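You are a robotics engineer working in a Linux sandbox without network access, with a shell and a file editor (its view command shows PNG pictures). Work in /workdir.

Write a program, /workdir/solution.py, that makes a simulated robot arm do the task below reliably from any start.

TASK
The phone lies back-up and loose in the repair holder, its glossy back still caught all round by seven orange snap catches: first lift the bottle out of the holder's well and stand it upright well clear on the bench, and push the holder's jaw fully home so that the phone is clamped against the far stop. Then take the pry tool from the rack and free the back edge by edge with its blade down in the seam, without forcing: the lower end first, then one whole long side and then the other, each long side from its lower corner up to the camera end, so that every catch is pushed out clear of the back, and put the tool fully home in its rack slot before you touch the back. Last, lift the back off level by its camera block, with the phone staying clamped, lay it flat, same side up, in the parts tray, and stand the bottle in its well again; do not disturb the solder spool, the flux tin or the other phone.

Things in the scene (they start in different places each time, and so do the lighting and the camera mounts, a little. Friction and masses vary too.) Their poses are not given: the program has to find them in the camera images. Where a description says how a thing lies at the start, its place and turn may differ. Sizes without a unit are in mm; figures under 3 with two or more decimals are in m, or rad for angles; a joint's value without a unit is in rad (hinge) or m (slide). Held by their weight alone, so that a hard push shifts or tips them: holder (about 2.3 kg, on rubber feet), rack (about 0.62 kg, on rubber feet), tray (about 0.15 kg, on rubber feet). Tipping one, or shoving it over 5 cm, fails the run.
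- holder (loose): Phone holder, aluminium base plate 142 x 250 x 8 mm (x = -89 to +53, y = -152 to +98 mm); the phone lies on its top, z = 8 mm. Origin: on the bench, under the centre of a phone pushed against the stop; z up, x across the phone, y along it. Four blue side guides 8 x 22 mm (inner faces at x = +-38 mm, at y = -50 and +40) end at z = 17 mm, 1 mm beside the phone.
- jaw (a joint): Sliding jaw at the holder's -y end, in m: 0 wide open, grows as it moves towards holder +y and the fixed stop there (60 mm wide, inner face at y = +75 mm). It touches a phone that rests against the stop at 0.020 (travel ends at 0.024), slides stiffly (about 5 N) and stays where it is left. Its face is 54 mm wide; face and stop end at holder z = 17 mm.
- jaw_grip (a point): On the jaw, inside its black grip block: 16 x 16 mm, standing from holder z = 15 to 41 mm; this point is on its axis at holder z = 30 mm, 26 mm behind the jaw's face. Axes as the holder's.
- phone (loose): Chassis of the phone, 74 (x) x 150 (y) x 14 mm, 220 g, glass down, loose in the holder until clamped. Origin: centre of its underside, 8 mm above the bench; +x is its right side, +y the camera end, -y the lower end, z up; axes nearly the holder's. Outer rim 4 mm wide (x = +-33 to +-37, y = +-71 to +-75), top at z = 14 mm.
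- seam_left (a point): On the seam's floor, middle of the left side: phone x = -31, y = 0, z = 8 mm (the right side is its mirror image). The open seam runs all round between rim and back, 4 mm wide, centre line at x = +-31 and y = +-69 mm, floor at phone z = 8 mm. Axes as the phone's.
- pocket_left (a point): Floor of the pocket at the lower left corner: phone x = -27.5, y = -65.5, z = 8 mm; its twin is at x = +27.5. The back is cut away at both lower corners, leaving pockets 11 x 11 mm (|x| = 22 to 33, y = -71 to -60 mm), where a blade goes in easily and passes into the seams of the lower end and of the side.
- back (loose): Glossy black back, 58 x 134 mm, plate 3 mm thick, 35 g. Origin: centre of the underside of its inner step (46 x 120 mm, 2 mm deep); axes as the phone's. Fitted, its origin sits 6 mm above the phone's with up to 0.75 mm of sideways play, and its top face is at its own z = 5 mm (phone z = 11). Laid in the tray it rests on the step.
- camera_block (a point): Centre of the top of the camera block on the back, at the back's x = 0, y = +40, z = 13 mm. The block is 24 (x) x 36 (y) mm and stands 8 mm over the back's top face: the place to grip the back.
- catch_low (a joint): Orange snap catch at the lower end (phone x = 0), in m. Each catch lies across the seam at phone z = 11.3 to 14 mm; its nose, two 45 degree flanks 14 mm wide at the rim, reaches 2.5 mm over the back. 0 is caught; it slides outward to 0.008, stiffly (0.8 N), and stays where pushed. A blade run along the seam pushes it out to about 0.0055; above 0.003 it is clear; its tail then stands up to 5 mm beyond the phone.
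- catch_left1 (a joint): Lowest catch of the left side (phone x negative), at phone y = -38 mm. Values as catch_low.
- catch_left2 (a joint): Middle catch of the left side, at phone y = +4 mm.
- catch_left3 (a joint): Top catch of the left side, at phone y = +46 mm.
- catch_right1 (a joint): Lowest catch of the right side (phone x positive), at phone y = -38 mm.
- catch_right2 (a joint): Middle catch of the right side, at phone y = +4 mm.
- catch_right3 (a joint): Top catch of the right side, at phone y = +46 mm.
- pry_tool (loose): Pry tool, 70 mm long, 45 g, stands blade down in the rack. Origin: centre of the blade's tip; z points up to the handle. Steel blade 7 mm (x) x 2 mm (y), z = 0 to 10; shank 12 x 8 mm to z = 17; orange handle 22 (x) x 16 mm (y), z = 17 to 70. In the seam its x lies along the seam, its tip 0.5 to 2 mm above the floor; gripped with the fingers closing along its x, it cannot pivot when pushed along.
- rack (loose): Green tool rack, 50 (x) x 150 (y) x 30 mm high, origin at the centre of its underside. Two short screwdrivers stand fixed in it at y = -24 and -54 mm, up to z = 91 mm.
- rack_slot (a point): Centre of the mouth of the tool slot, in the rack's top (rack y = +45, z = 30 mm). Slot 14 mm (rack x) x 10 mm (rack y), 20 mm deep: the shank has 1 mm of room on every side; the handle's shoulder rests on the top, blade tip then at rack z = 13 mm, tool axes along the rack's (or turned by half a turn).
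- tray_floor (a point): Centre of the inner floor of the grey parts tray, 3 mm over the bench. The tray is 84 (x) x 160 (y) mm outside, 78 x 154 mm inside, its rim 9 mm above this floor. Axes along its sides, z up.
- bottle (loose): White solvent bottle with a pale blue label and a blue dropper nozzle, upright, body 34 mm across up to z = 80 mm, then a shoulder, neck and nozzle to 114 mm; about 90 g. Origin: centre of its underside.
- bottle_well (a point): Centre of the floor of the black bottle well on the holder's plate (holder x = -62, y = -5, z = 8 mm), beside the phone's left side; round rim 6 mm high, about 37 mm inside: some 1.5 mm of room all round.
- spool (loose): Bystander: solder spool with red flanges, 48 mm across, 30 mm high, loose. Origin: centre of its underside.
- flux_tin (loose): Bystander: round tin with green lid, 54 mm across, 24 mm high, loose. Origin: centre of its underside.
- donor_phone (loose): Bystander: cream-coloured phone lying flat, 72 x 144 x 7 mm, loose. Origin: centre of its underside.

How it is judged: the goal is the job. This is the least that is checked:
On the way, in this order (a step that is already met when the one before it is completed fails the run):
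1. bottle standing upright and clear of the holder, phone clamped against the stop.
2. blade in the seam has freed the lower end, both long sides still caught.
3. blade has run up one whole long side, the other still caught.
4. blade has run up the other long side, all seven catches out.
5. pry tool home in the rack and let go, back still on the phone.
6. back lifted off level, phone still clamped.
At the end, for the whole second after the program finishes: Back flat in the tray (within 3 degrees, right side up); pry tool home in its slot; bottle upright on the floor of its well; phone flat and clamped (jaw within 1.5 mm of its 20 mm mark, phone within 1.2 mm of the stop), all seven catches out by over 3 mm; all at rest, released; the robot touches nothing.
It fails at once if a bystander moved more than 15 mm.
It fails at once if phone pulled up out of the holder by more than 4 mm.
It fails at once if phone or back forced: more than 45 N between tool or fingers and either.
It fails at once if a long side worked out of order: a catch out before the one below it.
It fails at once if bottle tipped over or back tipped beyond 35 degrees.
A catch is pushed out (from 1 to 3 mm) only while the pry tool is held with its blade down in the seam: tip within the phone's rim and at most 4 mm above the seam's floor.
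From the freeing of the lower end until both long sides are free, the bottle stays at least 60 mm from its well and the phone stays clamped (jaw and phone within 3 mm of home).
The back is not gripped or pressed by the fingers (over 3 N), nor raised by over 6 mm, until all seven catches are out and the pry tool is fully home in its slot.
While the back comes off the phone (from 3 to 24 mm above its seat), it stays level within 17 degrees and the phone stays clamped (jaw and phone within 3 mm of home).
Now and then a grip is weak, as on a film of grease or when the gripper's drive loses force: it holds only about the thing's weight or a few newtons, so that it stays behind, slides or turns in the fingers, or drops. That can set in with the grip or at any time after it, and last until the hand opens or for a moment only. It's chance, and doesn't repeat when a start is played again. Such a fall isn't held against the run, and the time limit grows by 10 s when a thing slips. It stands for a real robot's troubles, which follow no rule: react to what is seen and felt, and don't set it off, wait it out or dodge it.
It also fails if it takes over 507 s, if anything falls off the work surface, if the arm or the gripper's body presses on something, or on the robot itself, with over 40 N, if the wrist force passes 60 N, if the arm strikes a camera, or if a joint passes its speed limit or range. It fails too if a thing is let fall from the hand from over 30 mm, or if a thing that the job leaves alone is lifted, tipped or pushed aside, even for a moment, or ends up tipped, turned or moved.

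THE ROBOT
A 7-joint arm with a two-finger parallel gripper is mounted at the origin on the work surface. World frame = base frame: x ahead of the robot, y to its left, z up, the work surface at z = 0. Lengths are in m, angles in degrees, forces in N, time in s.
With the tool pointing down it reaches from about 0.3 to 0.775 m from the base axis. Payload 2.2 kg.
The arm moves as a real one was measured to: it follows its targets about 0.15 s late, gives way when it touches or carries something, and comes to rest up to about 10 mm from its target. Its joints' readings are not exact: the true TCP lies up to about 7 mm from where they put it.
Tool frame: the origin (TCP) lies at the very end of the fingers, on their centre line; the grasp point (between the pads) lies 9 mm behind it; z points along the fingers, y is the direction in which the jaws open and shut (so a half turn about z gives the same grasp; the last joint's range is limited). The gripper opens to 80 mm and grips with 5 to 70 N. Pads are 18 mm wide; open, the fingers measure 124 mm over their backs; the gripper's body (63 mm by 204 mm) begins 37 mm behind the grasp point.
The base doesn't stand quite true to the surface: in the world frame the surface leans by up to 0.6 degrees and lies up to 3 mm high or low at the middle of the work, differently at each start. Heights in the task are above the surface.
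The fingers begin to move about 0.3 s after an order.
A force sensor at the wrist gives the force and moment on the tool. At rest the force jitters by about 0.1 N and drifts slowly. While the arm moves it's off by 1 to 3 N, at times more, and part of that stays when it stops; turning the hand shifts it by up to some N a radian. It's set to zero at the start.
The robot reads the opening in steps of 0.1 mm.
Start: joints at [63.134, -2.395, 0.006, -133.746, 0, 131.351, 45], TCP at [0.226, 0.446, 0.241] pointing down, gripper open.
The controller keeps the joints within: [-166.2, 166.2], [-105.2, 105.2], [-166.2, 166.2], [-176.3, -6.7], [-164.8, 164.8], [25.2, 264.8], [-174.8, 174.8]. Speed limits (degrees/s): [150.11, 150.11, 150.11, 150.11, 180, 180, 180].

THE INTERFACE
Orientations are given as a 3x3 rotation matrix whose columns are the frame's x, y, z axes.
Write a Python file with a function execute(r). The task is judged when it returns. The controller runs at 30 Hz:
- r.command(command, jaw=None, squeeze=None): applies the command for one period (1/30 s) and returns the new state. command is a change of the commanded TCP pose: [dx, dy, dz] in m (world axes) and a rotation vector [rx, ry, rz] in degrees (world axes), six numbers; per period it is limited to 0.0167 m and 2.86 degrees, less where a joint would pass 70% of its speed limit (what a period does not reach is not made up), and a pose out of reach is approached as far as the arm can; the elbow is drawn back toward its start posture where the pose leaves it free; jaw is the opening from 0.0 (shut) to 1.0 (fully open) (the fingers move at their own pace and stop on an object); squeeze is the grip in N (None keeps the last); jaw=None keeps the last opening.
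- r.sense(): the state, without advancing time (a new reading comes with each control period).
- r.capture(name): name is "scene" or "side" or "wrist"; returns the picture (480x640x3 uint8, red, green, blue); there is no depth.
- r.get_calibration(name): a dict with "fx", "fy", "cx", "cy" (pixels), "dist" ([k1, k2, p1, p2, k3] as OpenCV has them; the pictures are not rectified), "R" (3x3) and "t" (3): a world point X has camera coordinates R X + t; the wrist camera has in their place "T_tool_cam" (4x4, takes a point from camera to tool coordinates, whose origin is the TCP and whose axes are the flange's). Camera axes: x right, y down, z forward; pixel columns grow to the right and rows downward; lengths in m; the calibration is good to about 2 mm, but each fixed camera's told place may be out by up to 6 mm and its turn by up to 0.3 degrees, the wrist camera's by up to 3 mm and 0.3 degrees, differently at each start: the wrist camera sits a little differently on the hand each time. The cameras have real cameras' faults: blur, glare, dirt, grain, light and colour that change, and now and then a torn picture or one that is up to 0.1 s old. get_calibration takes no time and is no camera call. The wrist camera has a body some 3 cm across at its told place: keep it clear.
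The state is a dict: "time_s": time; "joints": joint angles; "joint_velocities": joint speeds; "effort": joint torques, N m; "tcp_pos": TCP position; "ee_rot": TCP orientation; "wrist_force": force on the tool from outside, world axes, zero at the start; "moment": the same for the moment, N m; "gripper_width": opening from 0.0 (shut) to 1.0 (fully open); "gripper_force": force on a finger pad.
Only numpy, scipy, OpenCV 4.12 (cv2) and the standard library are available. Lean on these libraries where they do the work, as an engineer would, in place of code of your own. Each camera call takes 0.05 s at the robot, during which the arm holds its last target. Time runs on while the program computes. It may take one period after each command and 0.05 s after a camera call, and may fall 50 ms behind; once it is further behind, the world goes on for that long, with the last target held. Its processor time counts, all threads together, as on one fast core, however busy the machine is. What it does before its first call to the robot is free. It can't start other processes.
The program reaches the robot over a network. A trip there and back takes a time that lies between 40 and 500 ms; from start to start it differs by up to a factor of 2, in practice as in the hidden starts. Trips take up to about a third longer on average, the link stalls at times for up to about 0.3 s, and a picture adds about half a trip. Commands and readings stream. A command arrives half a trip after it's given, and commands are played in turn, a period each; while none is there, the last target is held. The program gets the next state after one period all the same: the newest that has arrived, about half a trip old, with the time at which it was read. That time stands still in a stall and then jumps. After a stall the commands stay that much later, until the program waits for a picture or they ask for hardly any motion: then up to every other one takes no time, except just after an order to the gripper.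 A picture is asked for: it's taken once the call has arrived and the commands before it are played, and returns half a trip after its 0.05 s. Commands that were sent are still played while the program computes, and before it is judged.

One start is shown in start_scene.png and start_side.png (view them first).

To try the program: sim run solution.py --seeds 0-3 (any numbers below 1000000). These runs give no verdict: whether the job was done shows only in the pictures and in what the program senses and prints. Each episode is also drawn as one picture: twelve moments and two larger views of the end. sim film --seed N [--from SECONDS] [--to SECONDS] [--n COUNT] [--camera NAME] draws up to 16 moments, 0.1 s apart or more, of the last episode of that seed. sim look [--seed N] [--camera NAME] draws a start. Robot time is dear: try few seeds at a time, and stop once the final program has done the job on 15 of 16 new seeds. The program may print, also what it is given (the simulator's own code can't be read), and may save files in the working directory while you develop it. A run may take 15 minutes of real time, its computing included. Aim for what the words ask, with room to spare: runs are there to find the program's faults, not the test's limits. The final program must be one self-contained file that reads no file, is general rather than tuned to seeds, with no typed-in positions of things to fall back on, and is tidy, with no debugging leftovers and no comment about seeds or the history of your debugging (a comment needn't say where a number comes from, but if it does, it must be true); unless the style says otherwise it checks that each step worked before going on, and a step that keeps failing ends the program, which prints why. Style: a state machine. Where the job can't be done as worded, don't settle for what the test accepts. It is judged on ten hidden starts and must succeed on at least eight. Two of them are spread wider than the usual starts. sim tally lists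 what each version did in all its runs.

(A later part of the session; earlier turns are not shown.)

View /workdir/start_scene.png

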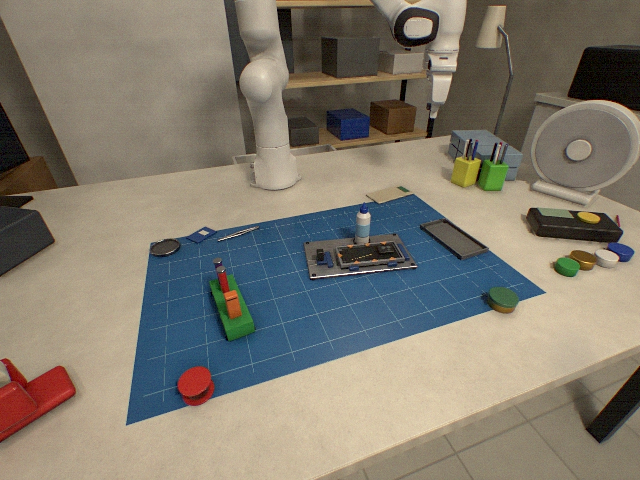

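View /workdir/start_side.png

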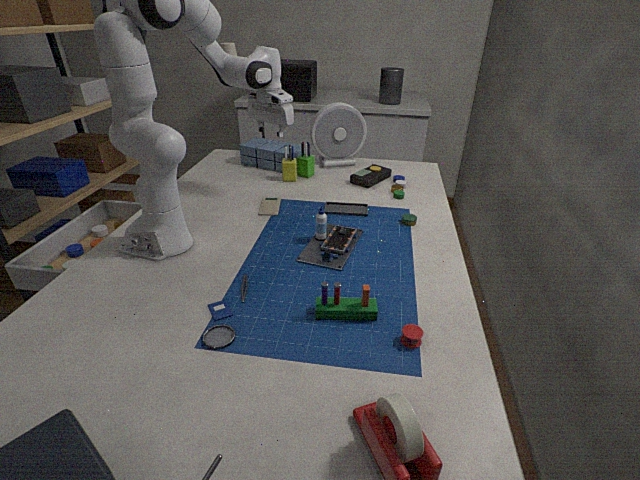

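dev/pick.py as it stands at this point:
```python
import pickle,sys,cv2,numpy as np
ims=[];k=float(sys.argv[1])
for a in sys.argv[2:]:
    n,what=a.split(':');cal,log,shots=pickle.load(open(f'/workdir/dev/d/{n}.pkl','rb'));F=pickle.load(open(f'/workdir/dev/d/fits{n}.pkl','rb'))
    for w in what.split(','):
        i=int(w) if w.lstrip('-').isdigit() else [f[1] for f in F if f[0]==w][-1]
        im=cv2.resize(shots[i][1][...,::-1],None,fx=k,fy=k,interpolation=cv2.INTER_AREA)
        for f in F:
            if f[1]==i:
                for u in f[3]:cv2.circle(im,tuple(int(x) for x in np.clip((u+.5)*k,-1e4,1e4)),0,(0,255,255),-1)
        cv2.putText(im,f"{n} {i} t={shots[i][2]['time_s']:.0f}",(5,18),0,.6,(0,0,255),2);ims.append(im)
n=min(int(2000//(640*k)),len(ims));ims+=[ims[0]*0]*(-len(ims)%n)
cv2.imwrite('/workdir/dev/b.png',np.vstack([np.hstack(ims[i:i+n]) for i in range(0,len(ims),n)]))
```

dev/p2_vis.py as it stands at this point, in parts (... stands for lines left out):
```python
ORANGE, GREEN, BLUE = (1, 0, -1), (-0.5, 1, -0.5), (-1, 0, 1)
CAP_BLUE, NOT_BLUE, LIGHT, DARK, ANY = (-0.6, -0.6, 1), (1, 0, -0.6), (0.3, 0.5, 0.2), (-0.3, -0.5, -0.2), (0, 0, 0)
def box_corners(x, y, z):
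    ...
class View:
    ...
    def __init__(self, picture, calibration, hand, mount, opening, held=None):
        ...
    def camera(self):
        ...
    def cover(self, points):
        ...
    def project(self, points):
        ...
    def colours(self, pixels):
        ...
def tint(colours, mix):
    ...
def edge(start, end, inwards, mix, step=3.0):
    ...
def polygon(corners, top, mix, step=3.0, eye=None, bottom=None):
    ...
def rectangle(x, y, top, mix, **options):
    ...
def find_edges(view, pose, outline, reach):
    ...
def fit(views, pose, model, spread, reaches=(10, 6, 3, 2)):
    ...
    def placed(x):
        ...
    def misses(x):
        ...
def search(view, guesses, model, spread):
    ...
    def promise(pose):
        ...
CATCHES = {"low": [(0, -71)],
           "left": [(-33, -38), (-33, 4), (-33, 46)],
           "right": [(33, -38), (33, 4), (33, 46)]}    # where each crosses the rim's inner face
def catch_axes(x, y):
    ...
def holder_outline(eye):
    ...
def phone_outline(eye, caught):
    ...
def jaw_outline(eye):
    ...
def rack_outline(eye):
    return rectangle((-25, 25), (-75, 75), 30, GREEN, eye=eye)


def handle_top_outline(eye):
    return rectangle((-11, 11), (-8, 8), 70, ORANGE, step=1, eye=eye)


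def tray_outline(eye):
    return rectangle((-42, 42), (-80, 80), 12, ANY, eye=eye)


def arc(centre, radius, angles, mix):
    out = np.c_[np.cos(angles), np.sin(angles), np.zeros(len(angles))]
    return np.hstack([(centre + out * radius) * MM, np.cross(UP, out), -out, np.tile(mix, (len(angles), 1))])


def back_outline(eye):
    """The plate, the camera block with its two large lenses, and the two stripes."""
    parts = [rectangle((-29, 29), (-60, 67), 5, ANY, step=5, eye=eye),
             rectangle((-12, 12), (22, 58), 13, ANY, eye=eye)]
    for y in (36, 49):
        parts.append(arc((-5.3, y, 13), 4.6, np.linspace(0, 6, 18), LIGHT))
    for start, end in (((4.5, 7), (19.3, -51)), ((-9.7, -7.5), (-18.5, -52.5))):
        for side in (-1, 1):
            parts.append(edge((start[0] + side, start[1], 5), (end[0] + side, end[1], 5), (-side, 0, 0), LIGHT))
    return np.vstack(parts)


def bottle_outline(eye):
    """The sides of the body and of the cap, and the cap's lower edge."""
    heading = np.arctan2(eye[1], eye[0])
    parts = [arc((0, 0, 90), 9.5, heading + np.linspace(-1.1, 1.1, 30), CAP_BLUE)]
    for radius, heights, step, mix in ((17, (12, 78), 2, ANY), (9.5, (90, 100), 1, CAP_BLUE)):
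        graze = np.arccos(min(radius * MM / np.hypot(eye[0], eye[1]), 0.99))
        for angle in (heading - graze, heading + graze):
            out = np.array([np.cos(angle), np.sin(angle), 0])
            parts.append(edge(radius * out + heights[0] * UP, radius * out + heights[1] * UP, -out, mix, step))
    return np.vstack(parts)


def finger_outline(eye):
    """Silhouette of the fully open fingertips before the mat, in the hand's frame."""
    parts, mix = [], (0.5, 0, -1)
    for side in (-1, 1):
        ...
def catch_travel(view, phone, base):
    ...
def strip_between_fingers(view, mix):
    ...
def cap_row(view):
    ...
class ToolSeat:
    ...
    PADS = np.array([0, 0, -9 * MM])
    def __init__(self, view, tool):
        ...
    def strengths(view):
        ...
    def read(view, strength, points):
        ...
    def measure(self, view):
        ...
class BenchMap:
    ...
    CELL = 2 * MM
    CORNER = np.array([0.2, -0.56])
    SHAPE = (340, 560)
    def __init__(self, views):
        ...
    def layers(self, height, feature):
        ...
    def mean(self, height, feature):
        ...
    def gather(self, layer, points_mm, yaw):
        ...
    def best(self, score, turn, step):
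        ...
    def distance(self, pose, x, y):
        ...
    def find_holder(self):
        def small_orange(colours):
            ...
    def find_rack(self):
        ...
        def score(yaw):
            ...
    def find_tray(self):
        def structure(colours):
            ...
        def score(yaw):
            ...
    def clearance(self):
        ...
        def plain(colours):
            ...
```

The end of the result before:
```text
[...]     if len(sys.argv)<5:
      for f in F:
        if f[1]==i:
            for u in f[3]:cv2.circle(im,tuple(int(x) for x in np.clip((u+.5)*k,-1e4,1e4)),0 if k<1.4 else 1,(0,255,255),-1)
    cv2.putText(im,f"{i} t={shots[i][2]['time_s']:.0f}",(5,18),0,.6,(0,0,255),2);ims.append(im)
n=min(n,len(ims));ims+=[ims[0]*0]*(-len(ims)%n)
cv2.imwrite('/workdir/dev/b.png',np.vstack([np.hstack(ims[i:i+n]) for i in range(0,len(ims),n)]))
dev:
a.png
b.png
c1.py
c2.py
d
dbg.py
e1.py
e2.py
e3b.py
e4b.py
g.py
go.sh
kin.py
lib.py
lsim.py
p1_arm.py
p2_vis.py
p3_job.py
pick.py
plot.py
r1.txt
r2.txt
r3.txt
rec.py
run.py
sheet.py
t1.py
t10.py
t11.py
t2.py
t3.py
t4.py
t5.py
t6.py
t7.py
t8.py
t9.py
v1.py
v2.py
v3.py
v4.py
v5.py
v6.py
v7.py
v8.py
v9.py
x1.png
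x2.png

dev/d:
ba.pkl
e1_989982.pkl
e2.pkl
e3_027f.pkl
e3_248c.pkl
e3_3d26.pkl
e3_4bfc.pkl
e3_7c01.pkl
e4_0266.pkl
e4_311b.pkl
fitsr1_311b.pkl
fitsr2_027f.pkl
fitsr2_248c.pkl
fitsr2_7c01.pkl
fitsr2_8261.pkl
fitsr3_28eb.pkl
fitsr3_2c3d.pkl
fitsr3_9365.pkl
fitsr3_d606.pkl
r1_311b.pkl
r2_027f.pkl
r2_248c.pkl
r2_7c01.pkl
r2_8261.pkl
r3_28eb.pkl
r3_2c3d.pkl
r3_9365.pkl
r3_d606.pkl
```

```bash
cd /workdir; sed -n 30,85p dev/p2_vis.py; grep -v -E "tool change -?0\.[0-4] -?0\." dev/r3.txt | sed -n 1,140p; python3 dev/pick.py 1 r3_28eb:back r3_d606:back r3_2c3d:back r3_9365:back r2_027f:back r2_7c01:back
```

View /workdir/dev/b.png

```text

    @property
    def camera(self):
        return self.hand @ self.mount

    def cover(self, points):
        cv2.fillConvexPoly(self.clear, cv2.convexHull(self.project(points).astype(np.int32)), 0)

    def project(self, points):
        local = self.camera.local(points)
        return local[..., :2] / np.maximum(local[..., 2:], 5 * MM) * self.focal + self.centre

    def colours(self, pixels):
        """Colours at a 2-D array of pixel places, and whether they can be seen."""
        pixels = pixels.astype(np.float32)
        return (cv2.remap(self.image, pixels, None, cv2.INTER_LINEAR, borderMode=cv2.BORDER_REPLICATE),
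                cv2.remap(self.clear, pixels, None, cv2.INTER_NEAREST) > 0)


def tint(colours, mix):
    """Strength of a colour mix, independent of the brightness."""
    return colours @ np.float32(mix) / (colours.mean(-1) + 15)


# ------------------------------------------------------------------ outlines and their fitting
# An outline is an array of rows: point (m), direction along, direction inwards, colour mix.

def edge(start, end, inwards, mix, step=3.0):
    start, end = np.array(start, float), np.array(end, float)
    length = np.linalg.norm(end - start)
    count = max(round(length / step), 2)
    points = start + np.outer((np.arange(count) + 1) / (count + 1), end - start)
    return np.hstack([points * MM, np.tile(np.r_[(end - start) / length, inwards, mix], (count, 1))])


def polygon(corners, top, mix, step=3.0, eye=None, bottom=None):
    """Anticlockwise top face; given the eye, sides that face it are outlined at `bottom` or left out."""
    rows = []
    for a, b in zip(corners, np.roll(corners, -1, axis=0)):
        inwards = np.array([a[1] - b[1], b[0] - a[0], 0]) / np.linalg.norm(b - np.array(a))
        facing = eye is not None and (eye / MM - [*a, top]) @ inwards < -0.08 * (eye[2] / MM - top)
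        height = bottom if facing else top
        if height is not None:
            rows.append(edge([*a, height], [*b, height], inwards, mix, step))
    return np.vstack(rows)


def rectangle(x, y, top, mix, **options):
    return polygon([(x[0], y[0]), (x[1], y[0]), (x[1], y[1]), (x[0], y[1])], top, mix, **options)


def find_edges(view, pose, outline, reach):
    """Search across the outline; returns its points, the edges' pixels, normals and weights."""
    points = pose.apply(outline[:, :3])
    pixels = view.project(points)
    along = view.project(points + outline[:, 3:6] @ pose.R.T * MM) - pixels
seed 20: ran (319.48 s, 3.82 s of it while the program computed)
  peaks (forces smoothed over 0.04 s; joint_speed as a share of its limit): {'wrist_N': 9.36, 'joint_speed': 0.41}
  printed:
    TAG 2c3d
       0.0 s  survey
          fit fingers 1 [ 1.01  0.5  -0.94] [0. 0.] 0.0 0.86
          fit holder 1 [618.99 -53.87   0.  ] [0. 0.] 0.89 0.91
          fit rack 1 [608.64 295.94   0.  ] [0. 0.] -90.44 0.87
          fit tray 1 [ 446.32 -304.3     0.  ] [0. 0.] 92.79 0.72
          10.2 spot [ 0.43 -0.02  0.  ] [-188.42   38.79    0.  ] 0.09 True
      10.2 s  find_bottle_in_well
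          fit holder 4 [620.07 -54.14   2.1 ] [0. 0.] 0.6 0.93
          fit phone 4 [619.47 -59.57  10.1 ] [0. 0.] 0.94 0.89
          fit jaw 4 [ 620.96 -142.76    2.1 ] [0. 0.] 0.6 0.58
          15.4 phone [-0.65 -5.42  8.  ] jaw -88.62
          fit bottle 4 [557.18 -59.44  10.1 ] [0. 0.] 0.6 0.92
      15.4 s  lift_bottle
          27.9 cap 398 0
      27.9 s  park_bottle
      35.9 s  release_bottle
      38.0 s  find_bottle
          fit bottle 7 [430.18 -17.04   0.52] [0. 0.] 0.6 0.84
      41.0 s  clamp_phone
          fit holder 8 [620.08 -54.14   2.09] [0. 0.] 0.59 0.98
          fit phone 8 [619.46 -59.53  10.09] [0. 0.] 0.95 0.9
          fit jaw 8 [ 620.94 -142.75    2.09] [0. 0.] 0.59 0.58
          44.1 phone [-0.67 -5.38  8.  ] jaw -88.61
          55.9 jaw force 9.44 [   0.21 -123.39   28.82]
          fit holder 9 [620.07 -54.18   2.08] [0. 0.] 0.59 0.98
          fit phone 9 [619.6  -53.96  10.08] [0. 0.] 0.7 0.91
          fit jaw 9 [ 621.3  -129.14    2.08] [0. 0.] 0.59 0.55
          60.5 phone [-0.47  0.23  8.  ] jaw -74.97
      60.5 s  take_tool
          fit rack 10 [610.21 295.87   0.64] [0. 0.] -90.35 0.98
          fit pry tool 10 [655.32 295.83  13.64] [0. 0.] -90.72 1.0
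          64.8 tool in rack [-0.24 45.11 13.  ]
      77.0 s  free_edge
          fit phone 14 [619.96 -54.13  10.08] [0. 0.] 0.77 0.82
          83.4 phone [-0.11  0.05  8.  ]
          90.2 touch [-0.37  0.2   0.55] [-0.89  0.06  3.88]
          98.0 touch [-0.24 -0.17  0.2 ] [-0.47  0.21  3.64]
          101.4 wall 2.58 [-27.69 -70.52   9.67] height 1.48
          106.6 end False [ 27.02 -70.43   9.7 ] [-0.28  1.3   0.02]
          108.2 PROBE blade height 1.0
     110.3 s  check_edge
          fit phone 16 [620.94 -54.13  10.08] [0. 0.] 0.7 0.82
          115.3 phone [0.87 0.04 8.  ]
          115.3 catches [ 6.25  0.    0.    0.   -0.25 -0.5  -0.25]
     115.3 s  free_edge
          fit phone 17 [620.97 -54.06  10.08] [0. 0.] 0.63 0.81
          117.4 phone [0.89 0.11 8.  ]
          124.5 touch [-0.41 -0.25 -0.28] [-0.68 -0.22  3.17]
          133.4 touch [-0.44  0.09  0.62] [-1.01 -0.17  3.69]
          138.4 wall 2.21 [ 32.34 -65.19   9.69] height 1.07
          148.9 end False [32.2  63.99  9.27] [-1.06 -0.24  0.07]
          150.6 PROBE blade height 1.28
     152.6 s  check_edge
          fit phone 20 [620.97 -53.96  10.08] [0. 0.] 0.66 0.88
          157.5 phone [0.9  0.21 8.  ]
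          157.5 catches [6.   0.   0.   0.   6.   5.75 6.  ]
     157.5 s  free_edge
          fit phone 21 [620.99 -54.    10.08] [0. 0.] 0.64 0.89
          159.0 phone [0.92 0.17 8.  ]
          165.4 touch [-0.1  -0.39 -0.63] [-0.41 -0.08  3.21]
          174.1 touch [-0.15  0.02  0.21] [-0.68  0.37  3.64]
          179.1 wall 1.41 [-33.31 -65.8    9.66] height 1.45
          189.6 end False [-34.07  64.54   8.68] [ 0.1  -0.29  0.09]
          191.2 PROBE blade height 1.25
          193.3 tool change -0.2 1.0 [ 19.4 -25.6]
     193.3 s  check_edge
          fit phone 23 [618.99 -54.01  10.08] [0. 0.] 0.6 0.93
          196.6 phone [-1.08  0.18  8.  ]
          196.6 catches [6.   5.25 5.25 5.   6.   5.75 5.75]
     196.6 s  return_tool
          fit rack 24 [610.2  295.59   0.64] [0. 0.] -90.35 1.0
          209.8 insert True [-0.1  -0.04 -0.17]
     213.3 s  check_rack
          fit rack 26 [610.24 295.8    0.63] [0. 0.] -90.36 0.98
          fit pry tool 26 [655.08 295.58  13.63] [0. 0.] -90.48 1.0
          217.0 tool in rack [-0.06 44.84 13.  ]
     217.0 s  find_back_on_phone
          fit holder 27 [620.04 -54.2    2.18] [0. 0.] 0.59 0.99
          fit phone 27 [618.61 -54.05  10.18] [0. 0.] 0.62 0.94
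          fit jaw 27 [ 620.91 -129.18    2.18] [0. 0.] 0.59 0.58
          221.4 phone [-1.42  0.17  8.  ] jaw -74.98
     221.4 s  lift_back
          229.2 depth 6.91
     231.2 s  lift_back failed: the grip went weak
     231.2 s  release_back
     234.2 s  find_back
          fit back 28 [618.65 -53.68  15.3 ] [-0.22  0.25] 0.6 0.95
          fit tray 28 [ 446.32 -304.3     0.  ] [0. 0.] 92.79 0.0
          238.0 back in tray [309.98 215.89  15.68]
     238.0 s  lift_back
          246.5 depth 7.85
     248.8 s  lift_back failed: the grip went weak
     248.8 s  release_back
     251.7 s  find_back
          fit back 29 [618.98 -53.45  15.81] [-0.41  0.08] 0.66 0.93
          fit tray 29 [ 446.32 -304.3     0.  ] [0. 0.] 92.79 0.0
          255.3 back in tray [310.17 216.16  16.33]
     255.3 s  lift_back
          263.5 depth 7.55
     267.5 s  lay_back
     275.5 s  release_back
     277.4 s  find_back
          fit back 30 [ 448.15 -304.54    4.62] [-0.94 -0.28] 92.95 0.94
          fit tray 30 [ 447.51 -303.91    0.  ] [0. 0.] 93.53 0.53
          281.0 back in tray [30.33 67.89  5.38]
     281.0 s  fetch_bottle
          fit holder 31 [620.05 -54.09   2.12] [0. 0.] 0.57 0.97
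          fit phone 31 [618.69 -53.94  10.12] [0. 0.] 0.61 0.94
          fit jaw 31 [ 620.89 -129.01    2.12] [0. 0.] 0.57 0.55
          285.3 phone [-1.36  0.17  8.  ] jaw -74.92
     285.3 s  find_bottle
          fit bottle 32 [430.18 -16.97   0.52] [0. 0.] 0.57 0.78
     288.1 s  lift_bottle
          301.6 cap 403 0
     301.6 s  seat_bottle
          306.4 cap 403 -1
          312.4 insert True [ 0.43 -0.59 -0.08]
     312.4 s  release_bottle
     314.5 s  find_bottle
          fit bottle 36 [557.16 -59.56  10.04] [0. 0.] 0.57 0.85
    Done.
seed 21: ran (327.4 s, 2.46 s of it while the program computed)
  peaks (forces smoothed over 0.04 s; joint_speed as a share of its limit): {'wrist_N': 10.16, 'joint_speed': 0.39}
  printed:
    TAG 9365
       0.0 s  survey
          fit fingers 1 [ 1.5   0.39 -0.44] [0. 0.] 0.0 0.71
          fit holder 1 [660.73  73.75   0.  ] [0. 0.] -11.73 0.99
          fit rack 1 [ 453.03 -165.66    0.  ] [0. 0.] -91.17 0.81
          fit tray 1 [401.84 149.63   0.  ] [0. 0.] 86.02 0.99
          11.8 spot [ 0.49 -0.02  0.  ] [-149.26 -130.82    0.  ] 0.13 False
      11.8 s  find_bottle_in_well
          fit holder 3 [660.92  73.82   0.42] [0. 0.] -11.89 0.9
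          fit phone 3 [660.89  73.71   8.42] [0. 0.] -12.01 0.91
          fit jaw 3 [642.34 -16.03   0.42] [0. 0.] -11.89 0.61
          17.5 phone [-0.01 -0.11  8.  ] jaw -91.75
```

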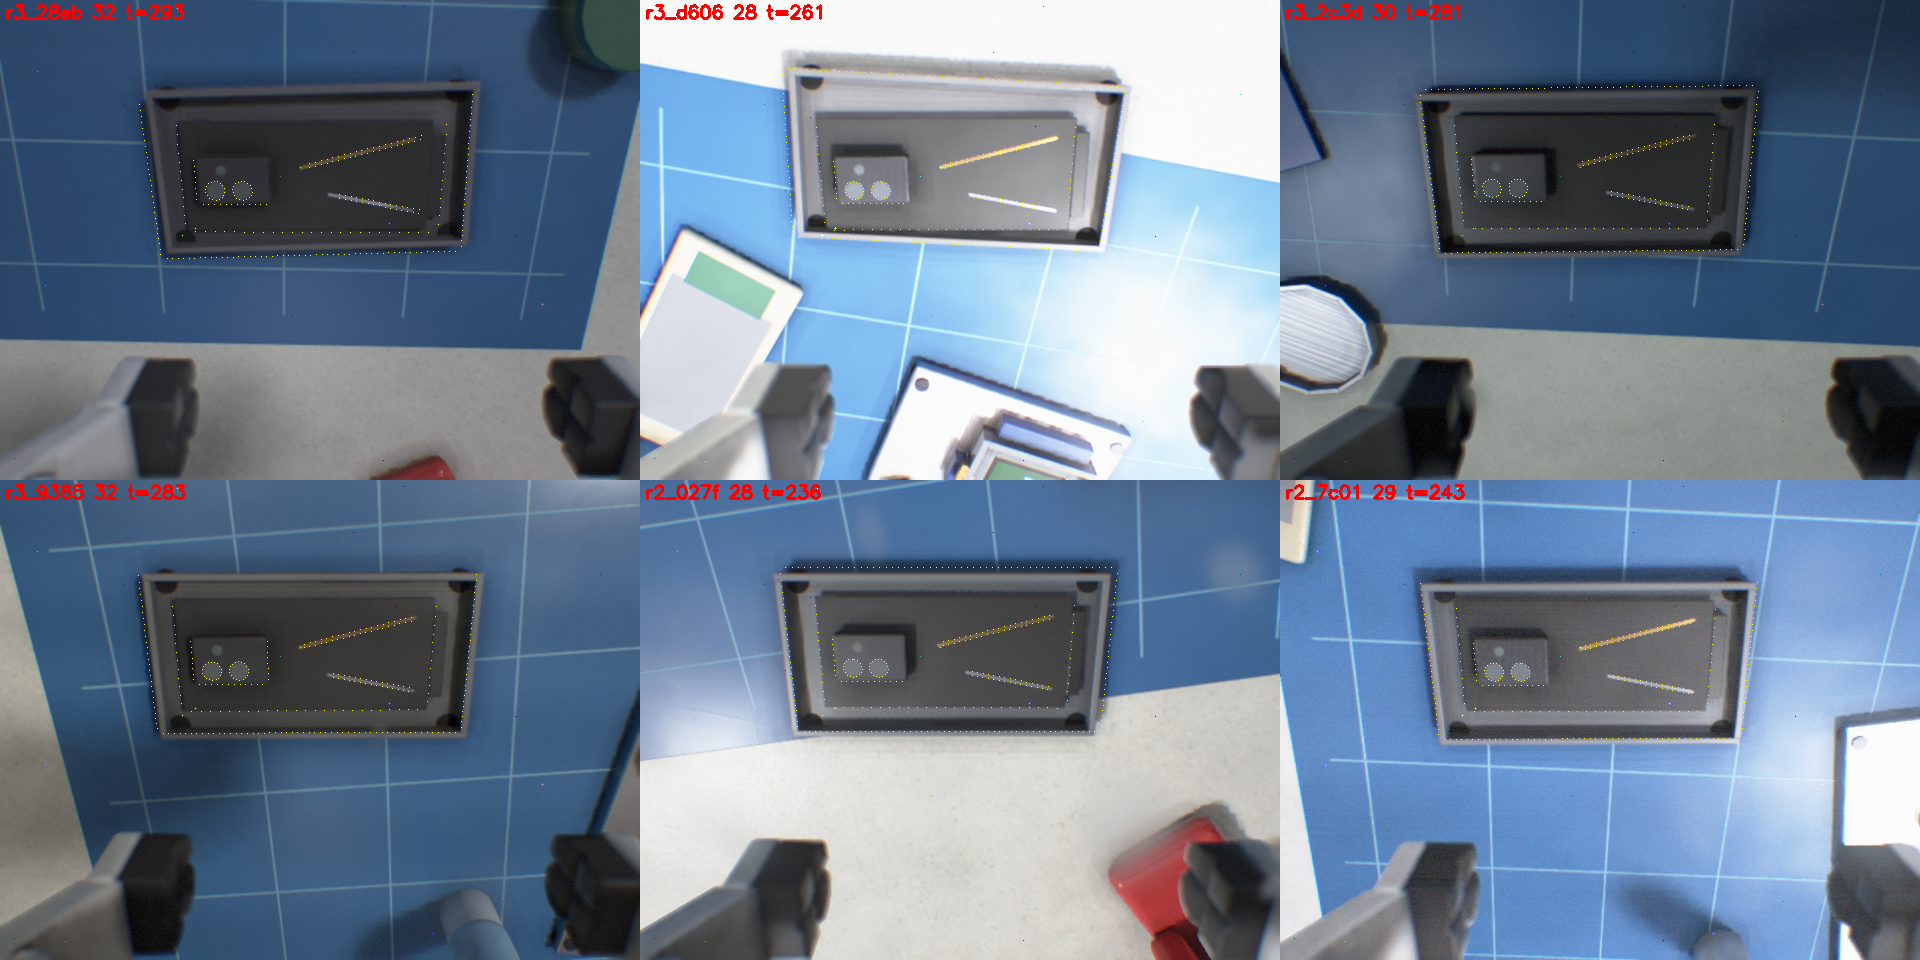

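```bash
cd /workdir; cat > dev/t12.py <<'E'
exec(open('/workdir/dev/lib.py').read())
ims=[]
for n in ['r3_9365','r3_d606','r2_7c01','r3_28eb']:
    view,F,log=load(n)
    name,i,tray=[f for f in F if f[0]=='tray'][-1]
    v=view(i);print(n,ps(tray),tray.local(v.camera.p)/MM, ps([f for f in F if f[0]=='tray'][0][2]))
    X,Y=np.meshgrid(np.arange(-50,50,.2),np.arange(-90,90,.2))
    c,_=v.colours(v.project(tray.apply(np.dstack([X,Y,0*X+3])*MM)))
    c=np.clip(c*150/np.percentile(c,80),0,255).astype(np.uint8)[...,::-1].copy()
    for x in range(-40,41,10): cv2.line(c,((x+50)*5,0),((x+50)*5,15),(0,0,255))
    for y in range(-80,81,10): cv2.line(c,(0,(y+90)*5),(15,(y+90)*5),(0,0,255))
    ims.append(c)
cv2.imwrite('dev/b.png',np.hstack(ims))
E
python3 dev/t12.py
```

View /workdir/dev/b.png

```text
r3_9365 [401.63 151.45   0.  ] [0. 0.] 86.20 [ 61.43  -4.84 249.5 ] [401.84 149.63   0.  ] [0. 0.] 86.02
r3_d606 [447.   379.78   0.  ] [0. 0.] 97.52 [ 56.85   0.27 248.56] [447.4  374.24   0.  ] [0. 0.] 100.45
r2_7c01 [424.36 207.41   0.  ] [0. 0.] 92.88 [ 65.5   -3.74 249.45] [424.84 207.85   0.  ] [0. 0.] 92.78
r3_28eb [ 593.15 -293.38    0.  ] [0. 0.] 93.24 [ 62.78  -5.3  252.5 ] [ 594.   -293.59    0.  ] [0. 0.] 91.70
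```

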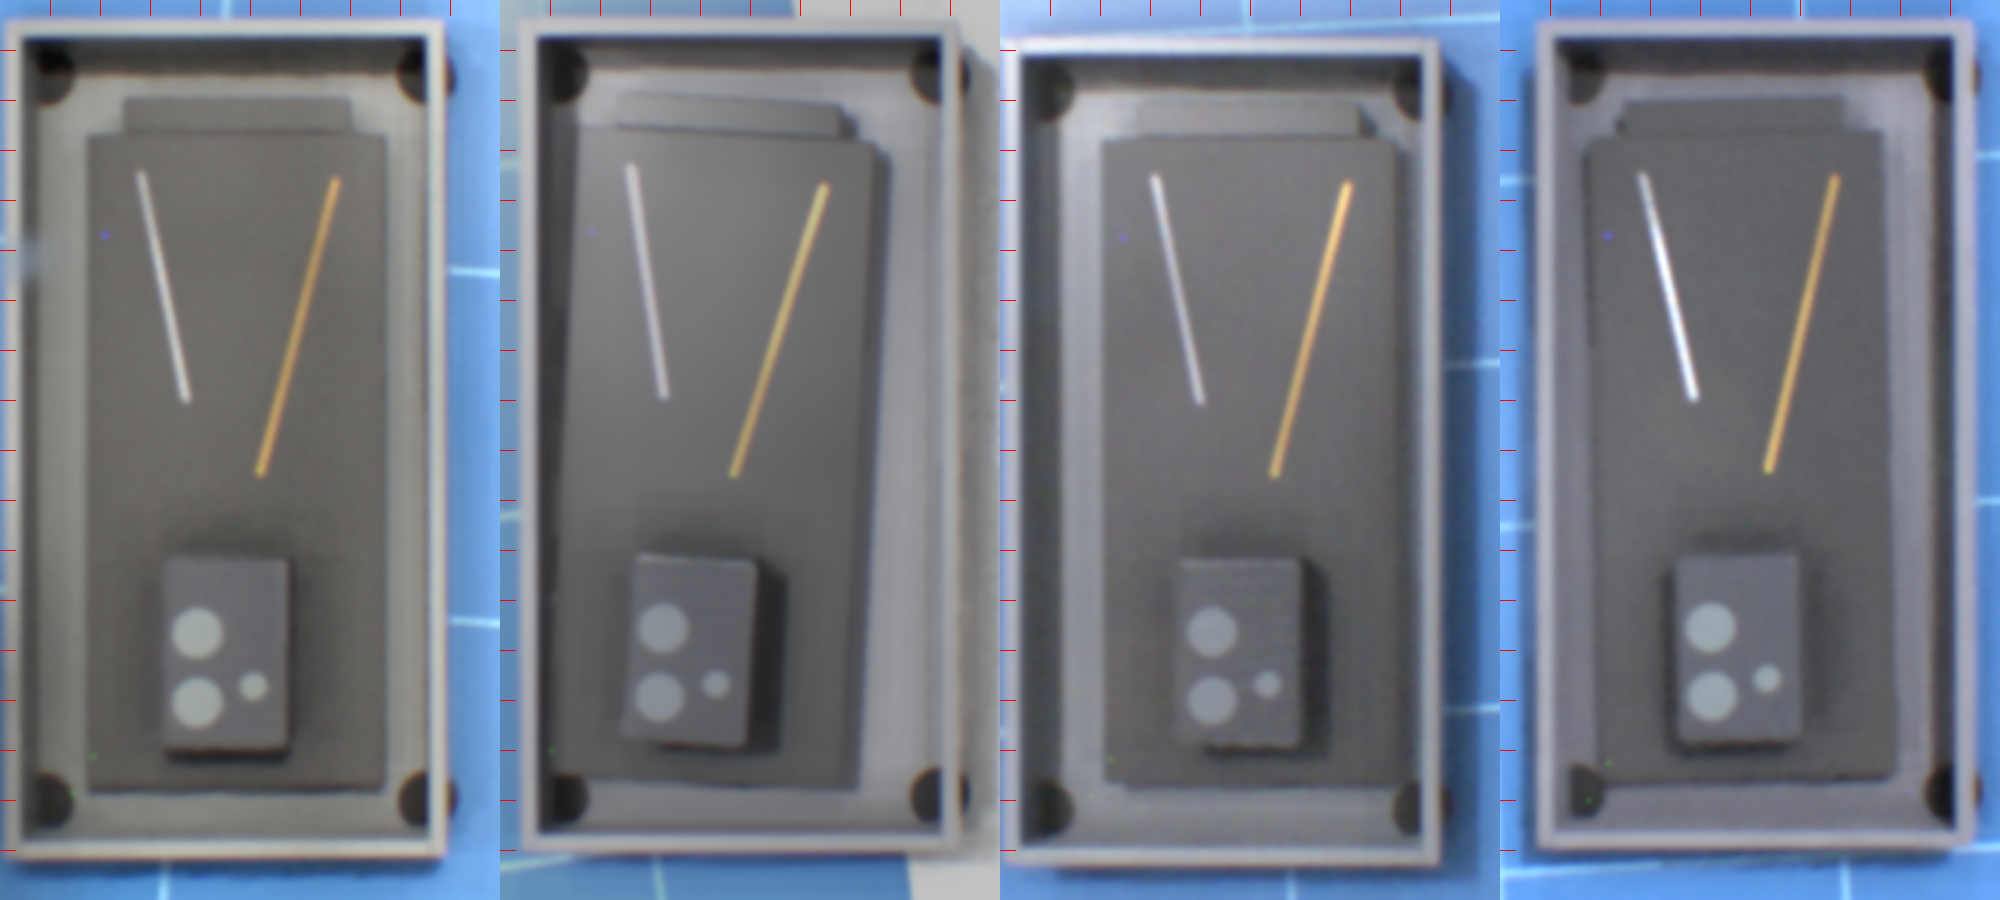

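```bash
cd /workdir; python3 - <<'E'
s=open('dev/p2_vis.py').read()
a=s.index('def tray_outline');b=s.index('def bottle_outline')
s=s[:a]+'''def arc(centre, radius, angles, mix):
    out = np.c_[np.cos(angles), np.sin(angles), np.zeros(len(angles))]
    return np.hstack([(centre + out * radius) * MM, np.cross(UP, out), -out, np.tile(mix, (len(angles), 1))])


def tray_outline(eye):
    """Both edges of the rim's top, and the black feet that show in the floor's corners."""
    parts = [rectangle((-42, 42), (-80, 80), 12, ANY, step=5, eye=eye),
             rectangle((-39, 39), (-77, 77), 12, DARK, step=5)]
    for x, y in ((-38, -72), (38, -72), (38, 72), (-38, 72)):
        inwards = np.arctan2(-np.sign(y), -1.5 * np.sign(x))
        parts.append(arc((x, y, 3), 6, inwards + np.linspace(-0.7, 0.7, 12), DARK))
    return np.vstack(parts)


def back_outline(eye):
    """The plate, the camera block with its two large lenses, and the two stripes."""
    plate = [(-22, -67), (22, -67), (22, -60), (29, -60), (29, 67), (-29, 67), (-29, -60), (-22, -60)]
    parts = [polygon(plate, 5, ANY, step=4, eye=eye, bottom=2), rectangle((-12, 12), (22, 58), 13, ANY, eye=eye)]
    for y in (36, 49):
        parts.append(arc((-5.3, y, 13), 4.6, np.linspace(0, 6, 18), LIGHT))
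    for start, end in (((4.5, 7), (19.3, -51)), ((-9.7, -7.5), (-18.5, -52.5))):
        for side in (-1, 1):
            parts.append(edge((start[0] + side, start[1], 5), (end[0] + side, end[1], 5), (-side, 0, 0), LIGHT))
    return np.vstack(parts)


'''+s[b:]
open('dev/p2_vis.py','w').write(s)
E
cat > dev/t12.py <<'E'
exec(open('/workdir/dev/lib.py').read())
ims=[]
for n in ['r3_9365','r3_d606','r2_7c01','r3_28eb','r3_2c3d','r2_027f','r2_248c']:
    view,F,log=load(n)
    tray=[f for f in F if f[0]=='tray'][0][2]
    vs=[view(i) for i in range(3)]
    b=BenchMap(vs);b.find_holder();b.find_rack();g=b.find_tray()
    t1,s1=fit(vs,g,tray_outline,(4,4,0,0,0,3),(6,4,3))
    name,i,back=[f for f in F if f[0]=='back'][-1]
    v=view(i)
    t0=time.time()
    gs=[t1@Pose.flat(x*MM,y*MM,0,np.radians(a)) for x in (-8,-4,0,4,8) for y in (-8,-4,0,4,8) for a in (-3,0,3)]
    t2,s2=search(v,gs,tray_outline,(3,3,2,0,0,2))
    gs=[Pose.flat(*back.at(dx,dy,0)[:2],z*MM,back.yaw+np.radians(a)) for dx in range(-18,19,6) for dy in range(-18,19,6) for a in range(-18,19,6) for z in (3,15)]
    b2,s3=search(v,gs,back_outline,(4,4,3,1,1,4))
    print(n,'\n ',ps(tray),'\n ',ps(t1),round(s1,2),'\n ',ps(t2),round(s2,2),'\n back',ps(back),'\n     ',ps(b2),round(s3,2),t2.local(b2.p)/MM,time.time()-t0)
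    ims.append(draw(v,[(t2,tray_outline),(b2,back_outline)],1.5,1.3)[80:430,180:780])
ims+=[ims[0]*0]*2
cv2.imwrite('dev/b.png',np.vstack([np.hstack(ims[i:i+3]) for i in (0,3,6)]))
E
python3 dev/t12.py
```

View /workdir/dev/b.png

```text
r3_9365 
  [401.84 149.63   0.  ] [0. 0.] 86.02 
  [403.25 146.89   0.  ] [0. 0.] 86.07 0.76 
  [403.99 149.2    2.27] [0. 0.] 86.17 1.0 
 back [403.68 150.98   7.23] [-0.04  2.74] 85.40 
      [403.49 150.1    4.53] [-0.98  0.2 ] 86.20 0.93 [0.86 0.56 2.26] 1.0438106060028076
r3_d606 
  [447.4  374.24   0.  ] [0. 0.] 100.45 
  [447.97 376.14   0.  ] [0. 0.] 101.65 0.5 
  [449.92 380.3    0.79] [0. 0.] 97.50 0.99 
 back [449.56 373.5    2.6 ] [-0.61  0.82] 100.20 
      [449.87 373.84   3.59] [-0.05 -0.46] 100.55 0.79 [-6.4   0.89  2.8 ] 1.029742956161499
r2_7c01 
  [424.84 207.85   0.  ] [0. 0.] 92.78 
  [425.07 204.44   0.  ] [0. 0.] 92.86 0.89 
  [424.45 203.81  -1.03] [0. 0.] 92.97 1.0 
 back [426.18 209.15   4.12] [0.1  0.78] 92.38 
      [425.79 207.91   0.52] [-0.67 -0.53] 92.85 0.81 [ 4.03 -1.54  1.55] 1.1287951469421387
r3_28eb 
  [ 594.   -293.59    0.  ] [0. 0.] 91.70 
  [ 596.97 -291.73    0.  ] [0. 0.] 93.14 0.71 
  [ 596.4  -290.4    -0.82] [0. 0.] 93.20 0.88 
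 back [ 598.25 -289.39   16.71] [-0.55 -0.97] 91.80 
      [ 595.8  -293.79    2.55] [-3.52  1.59] 91.68 0.88 [-3.36  0.79  3.37] 1.0289204120635986
r3_2c3d 
  [ 446.32 -304.3     0.  ] [0. 0.] 92.79 
  [ 443.57 -305.96    0.  ] [0. 0.] 93.67 0.68 
  [ 445.75 -305.91    2.75] [0. 0.] 93.55 1.0 
 back [ 448.15 -304.54    4.62] [-0.94 -0.28] 92.95 
      [ 449.05 -302.97    9.28] [ 0.06 -1.13] 93.01 0.97 [ 2.73 -3.48  6.53] 1.064805507659912
r2_027f 
  [ 549.19 -362.43    0.  ] [0. 0.] 81.58 
  [ 545.82 -364.92    0.  ] [0. 0.] 81.62 0.77 
  [ 547.35 -363.71   -0.09] [0. 0.] 81.71 0.99 
 back [ 552.21 -361.88    4.68] [-0.09 -0.99] 81.77 
      [ 554.6  -358.99   15.29] [ 0.8  -4.14] 82.13 0.81 [ 5.72 -6.49 15.38] 1.0396804809570312
r2_248c 
  [648.44 256.66   0.  ] [0. 0.] 89.83 
  [648.8  255.19   0.  ] [0. 0.] 90.14 0.77 
  [649.62 254.63   2.02] [0. 0.] 90.32 1.0 
 back [649.51 257.63   6.37] [-0.33 -0.01] 90.15 
      [650.5  259.13  11.08] [ 0.61 -0.96] 90.21 0.9 [ 4.49 -0.91  9.06] 1.038071870803833
```

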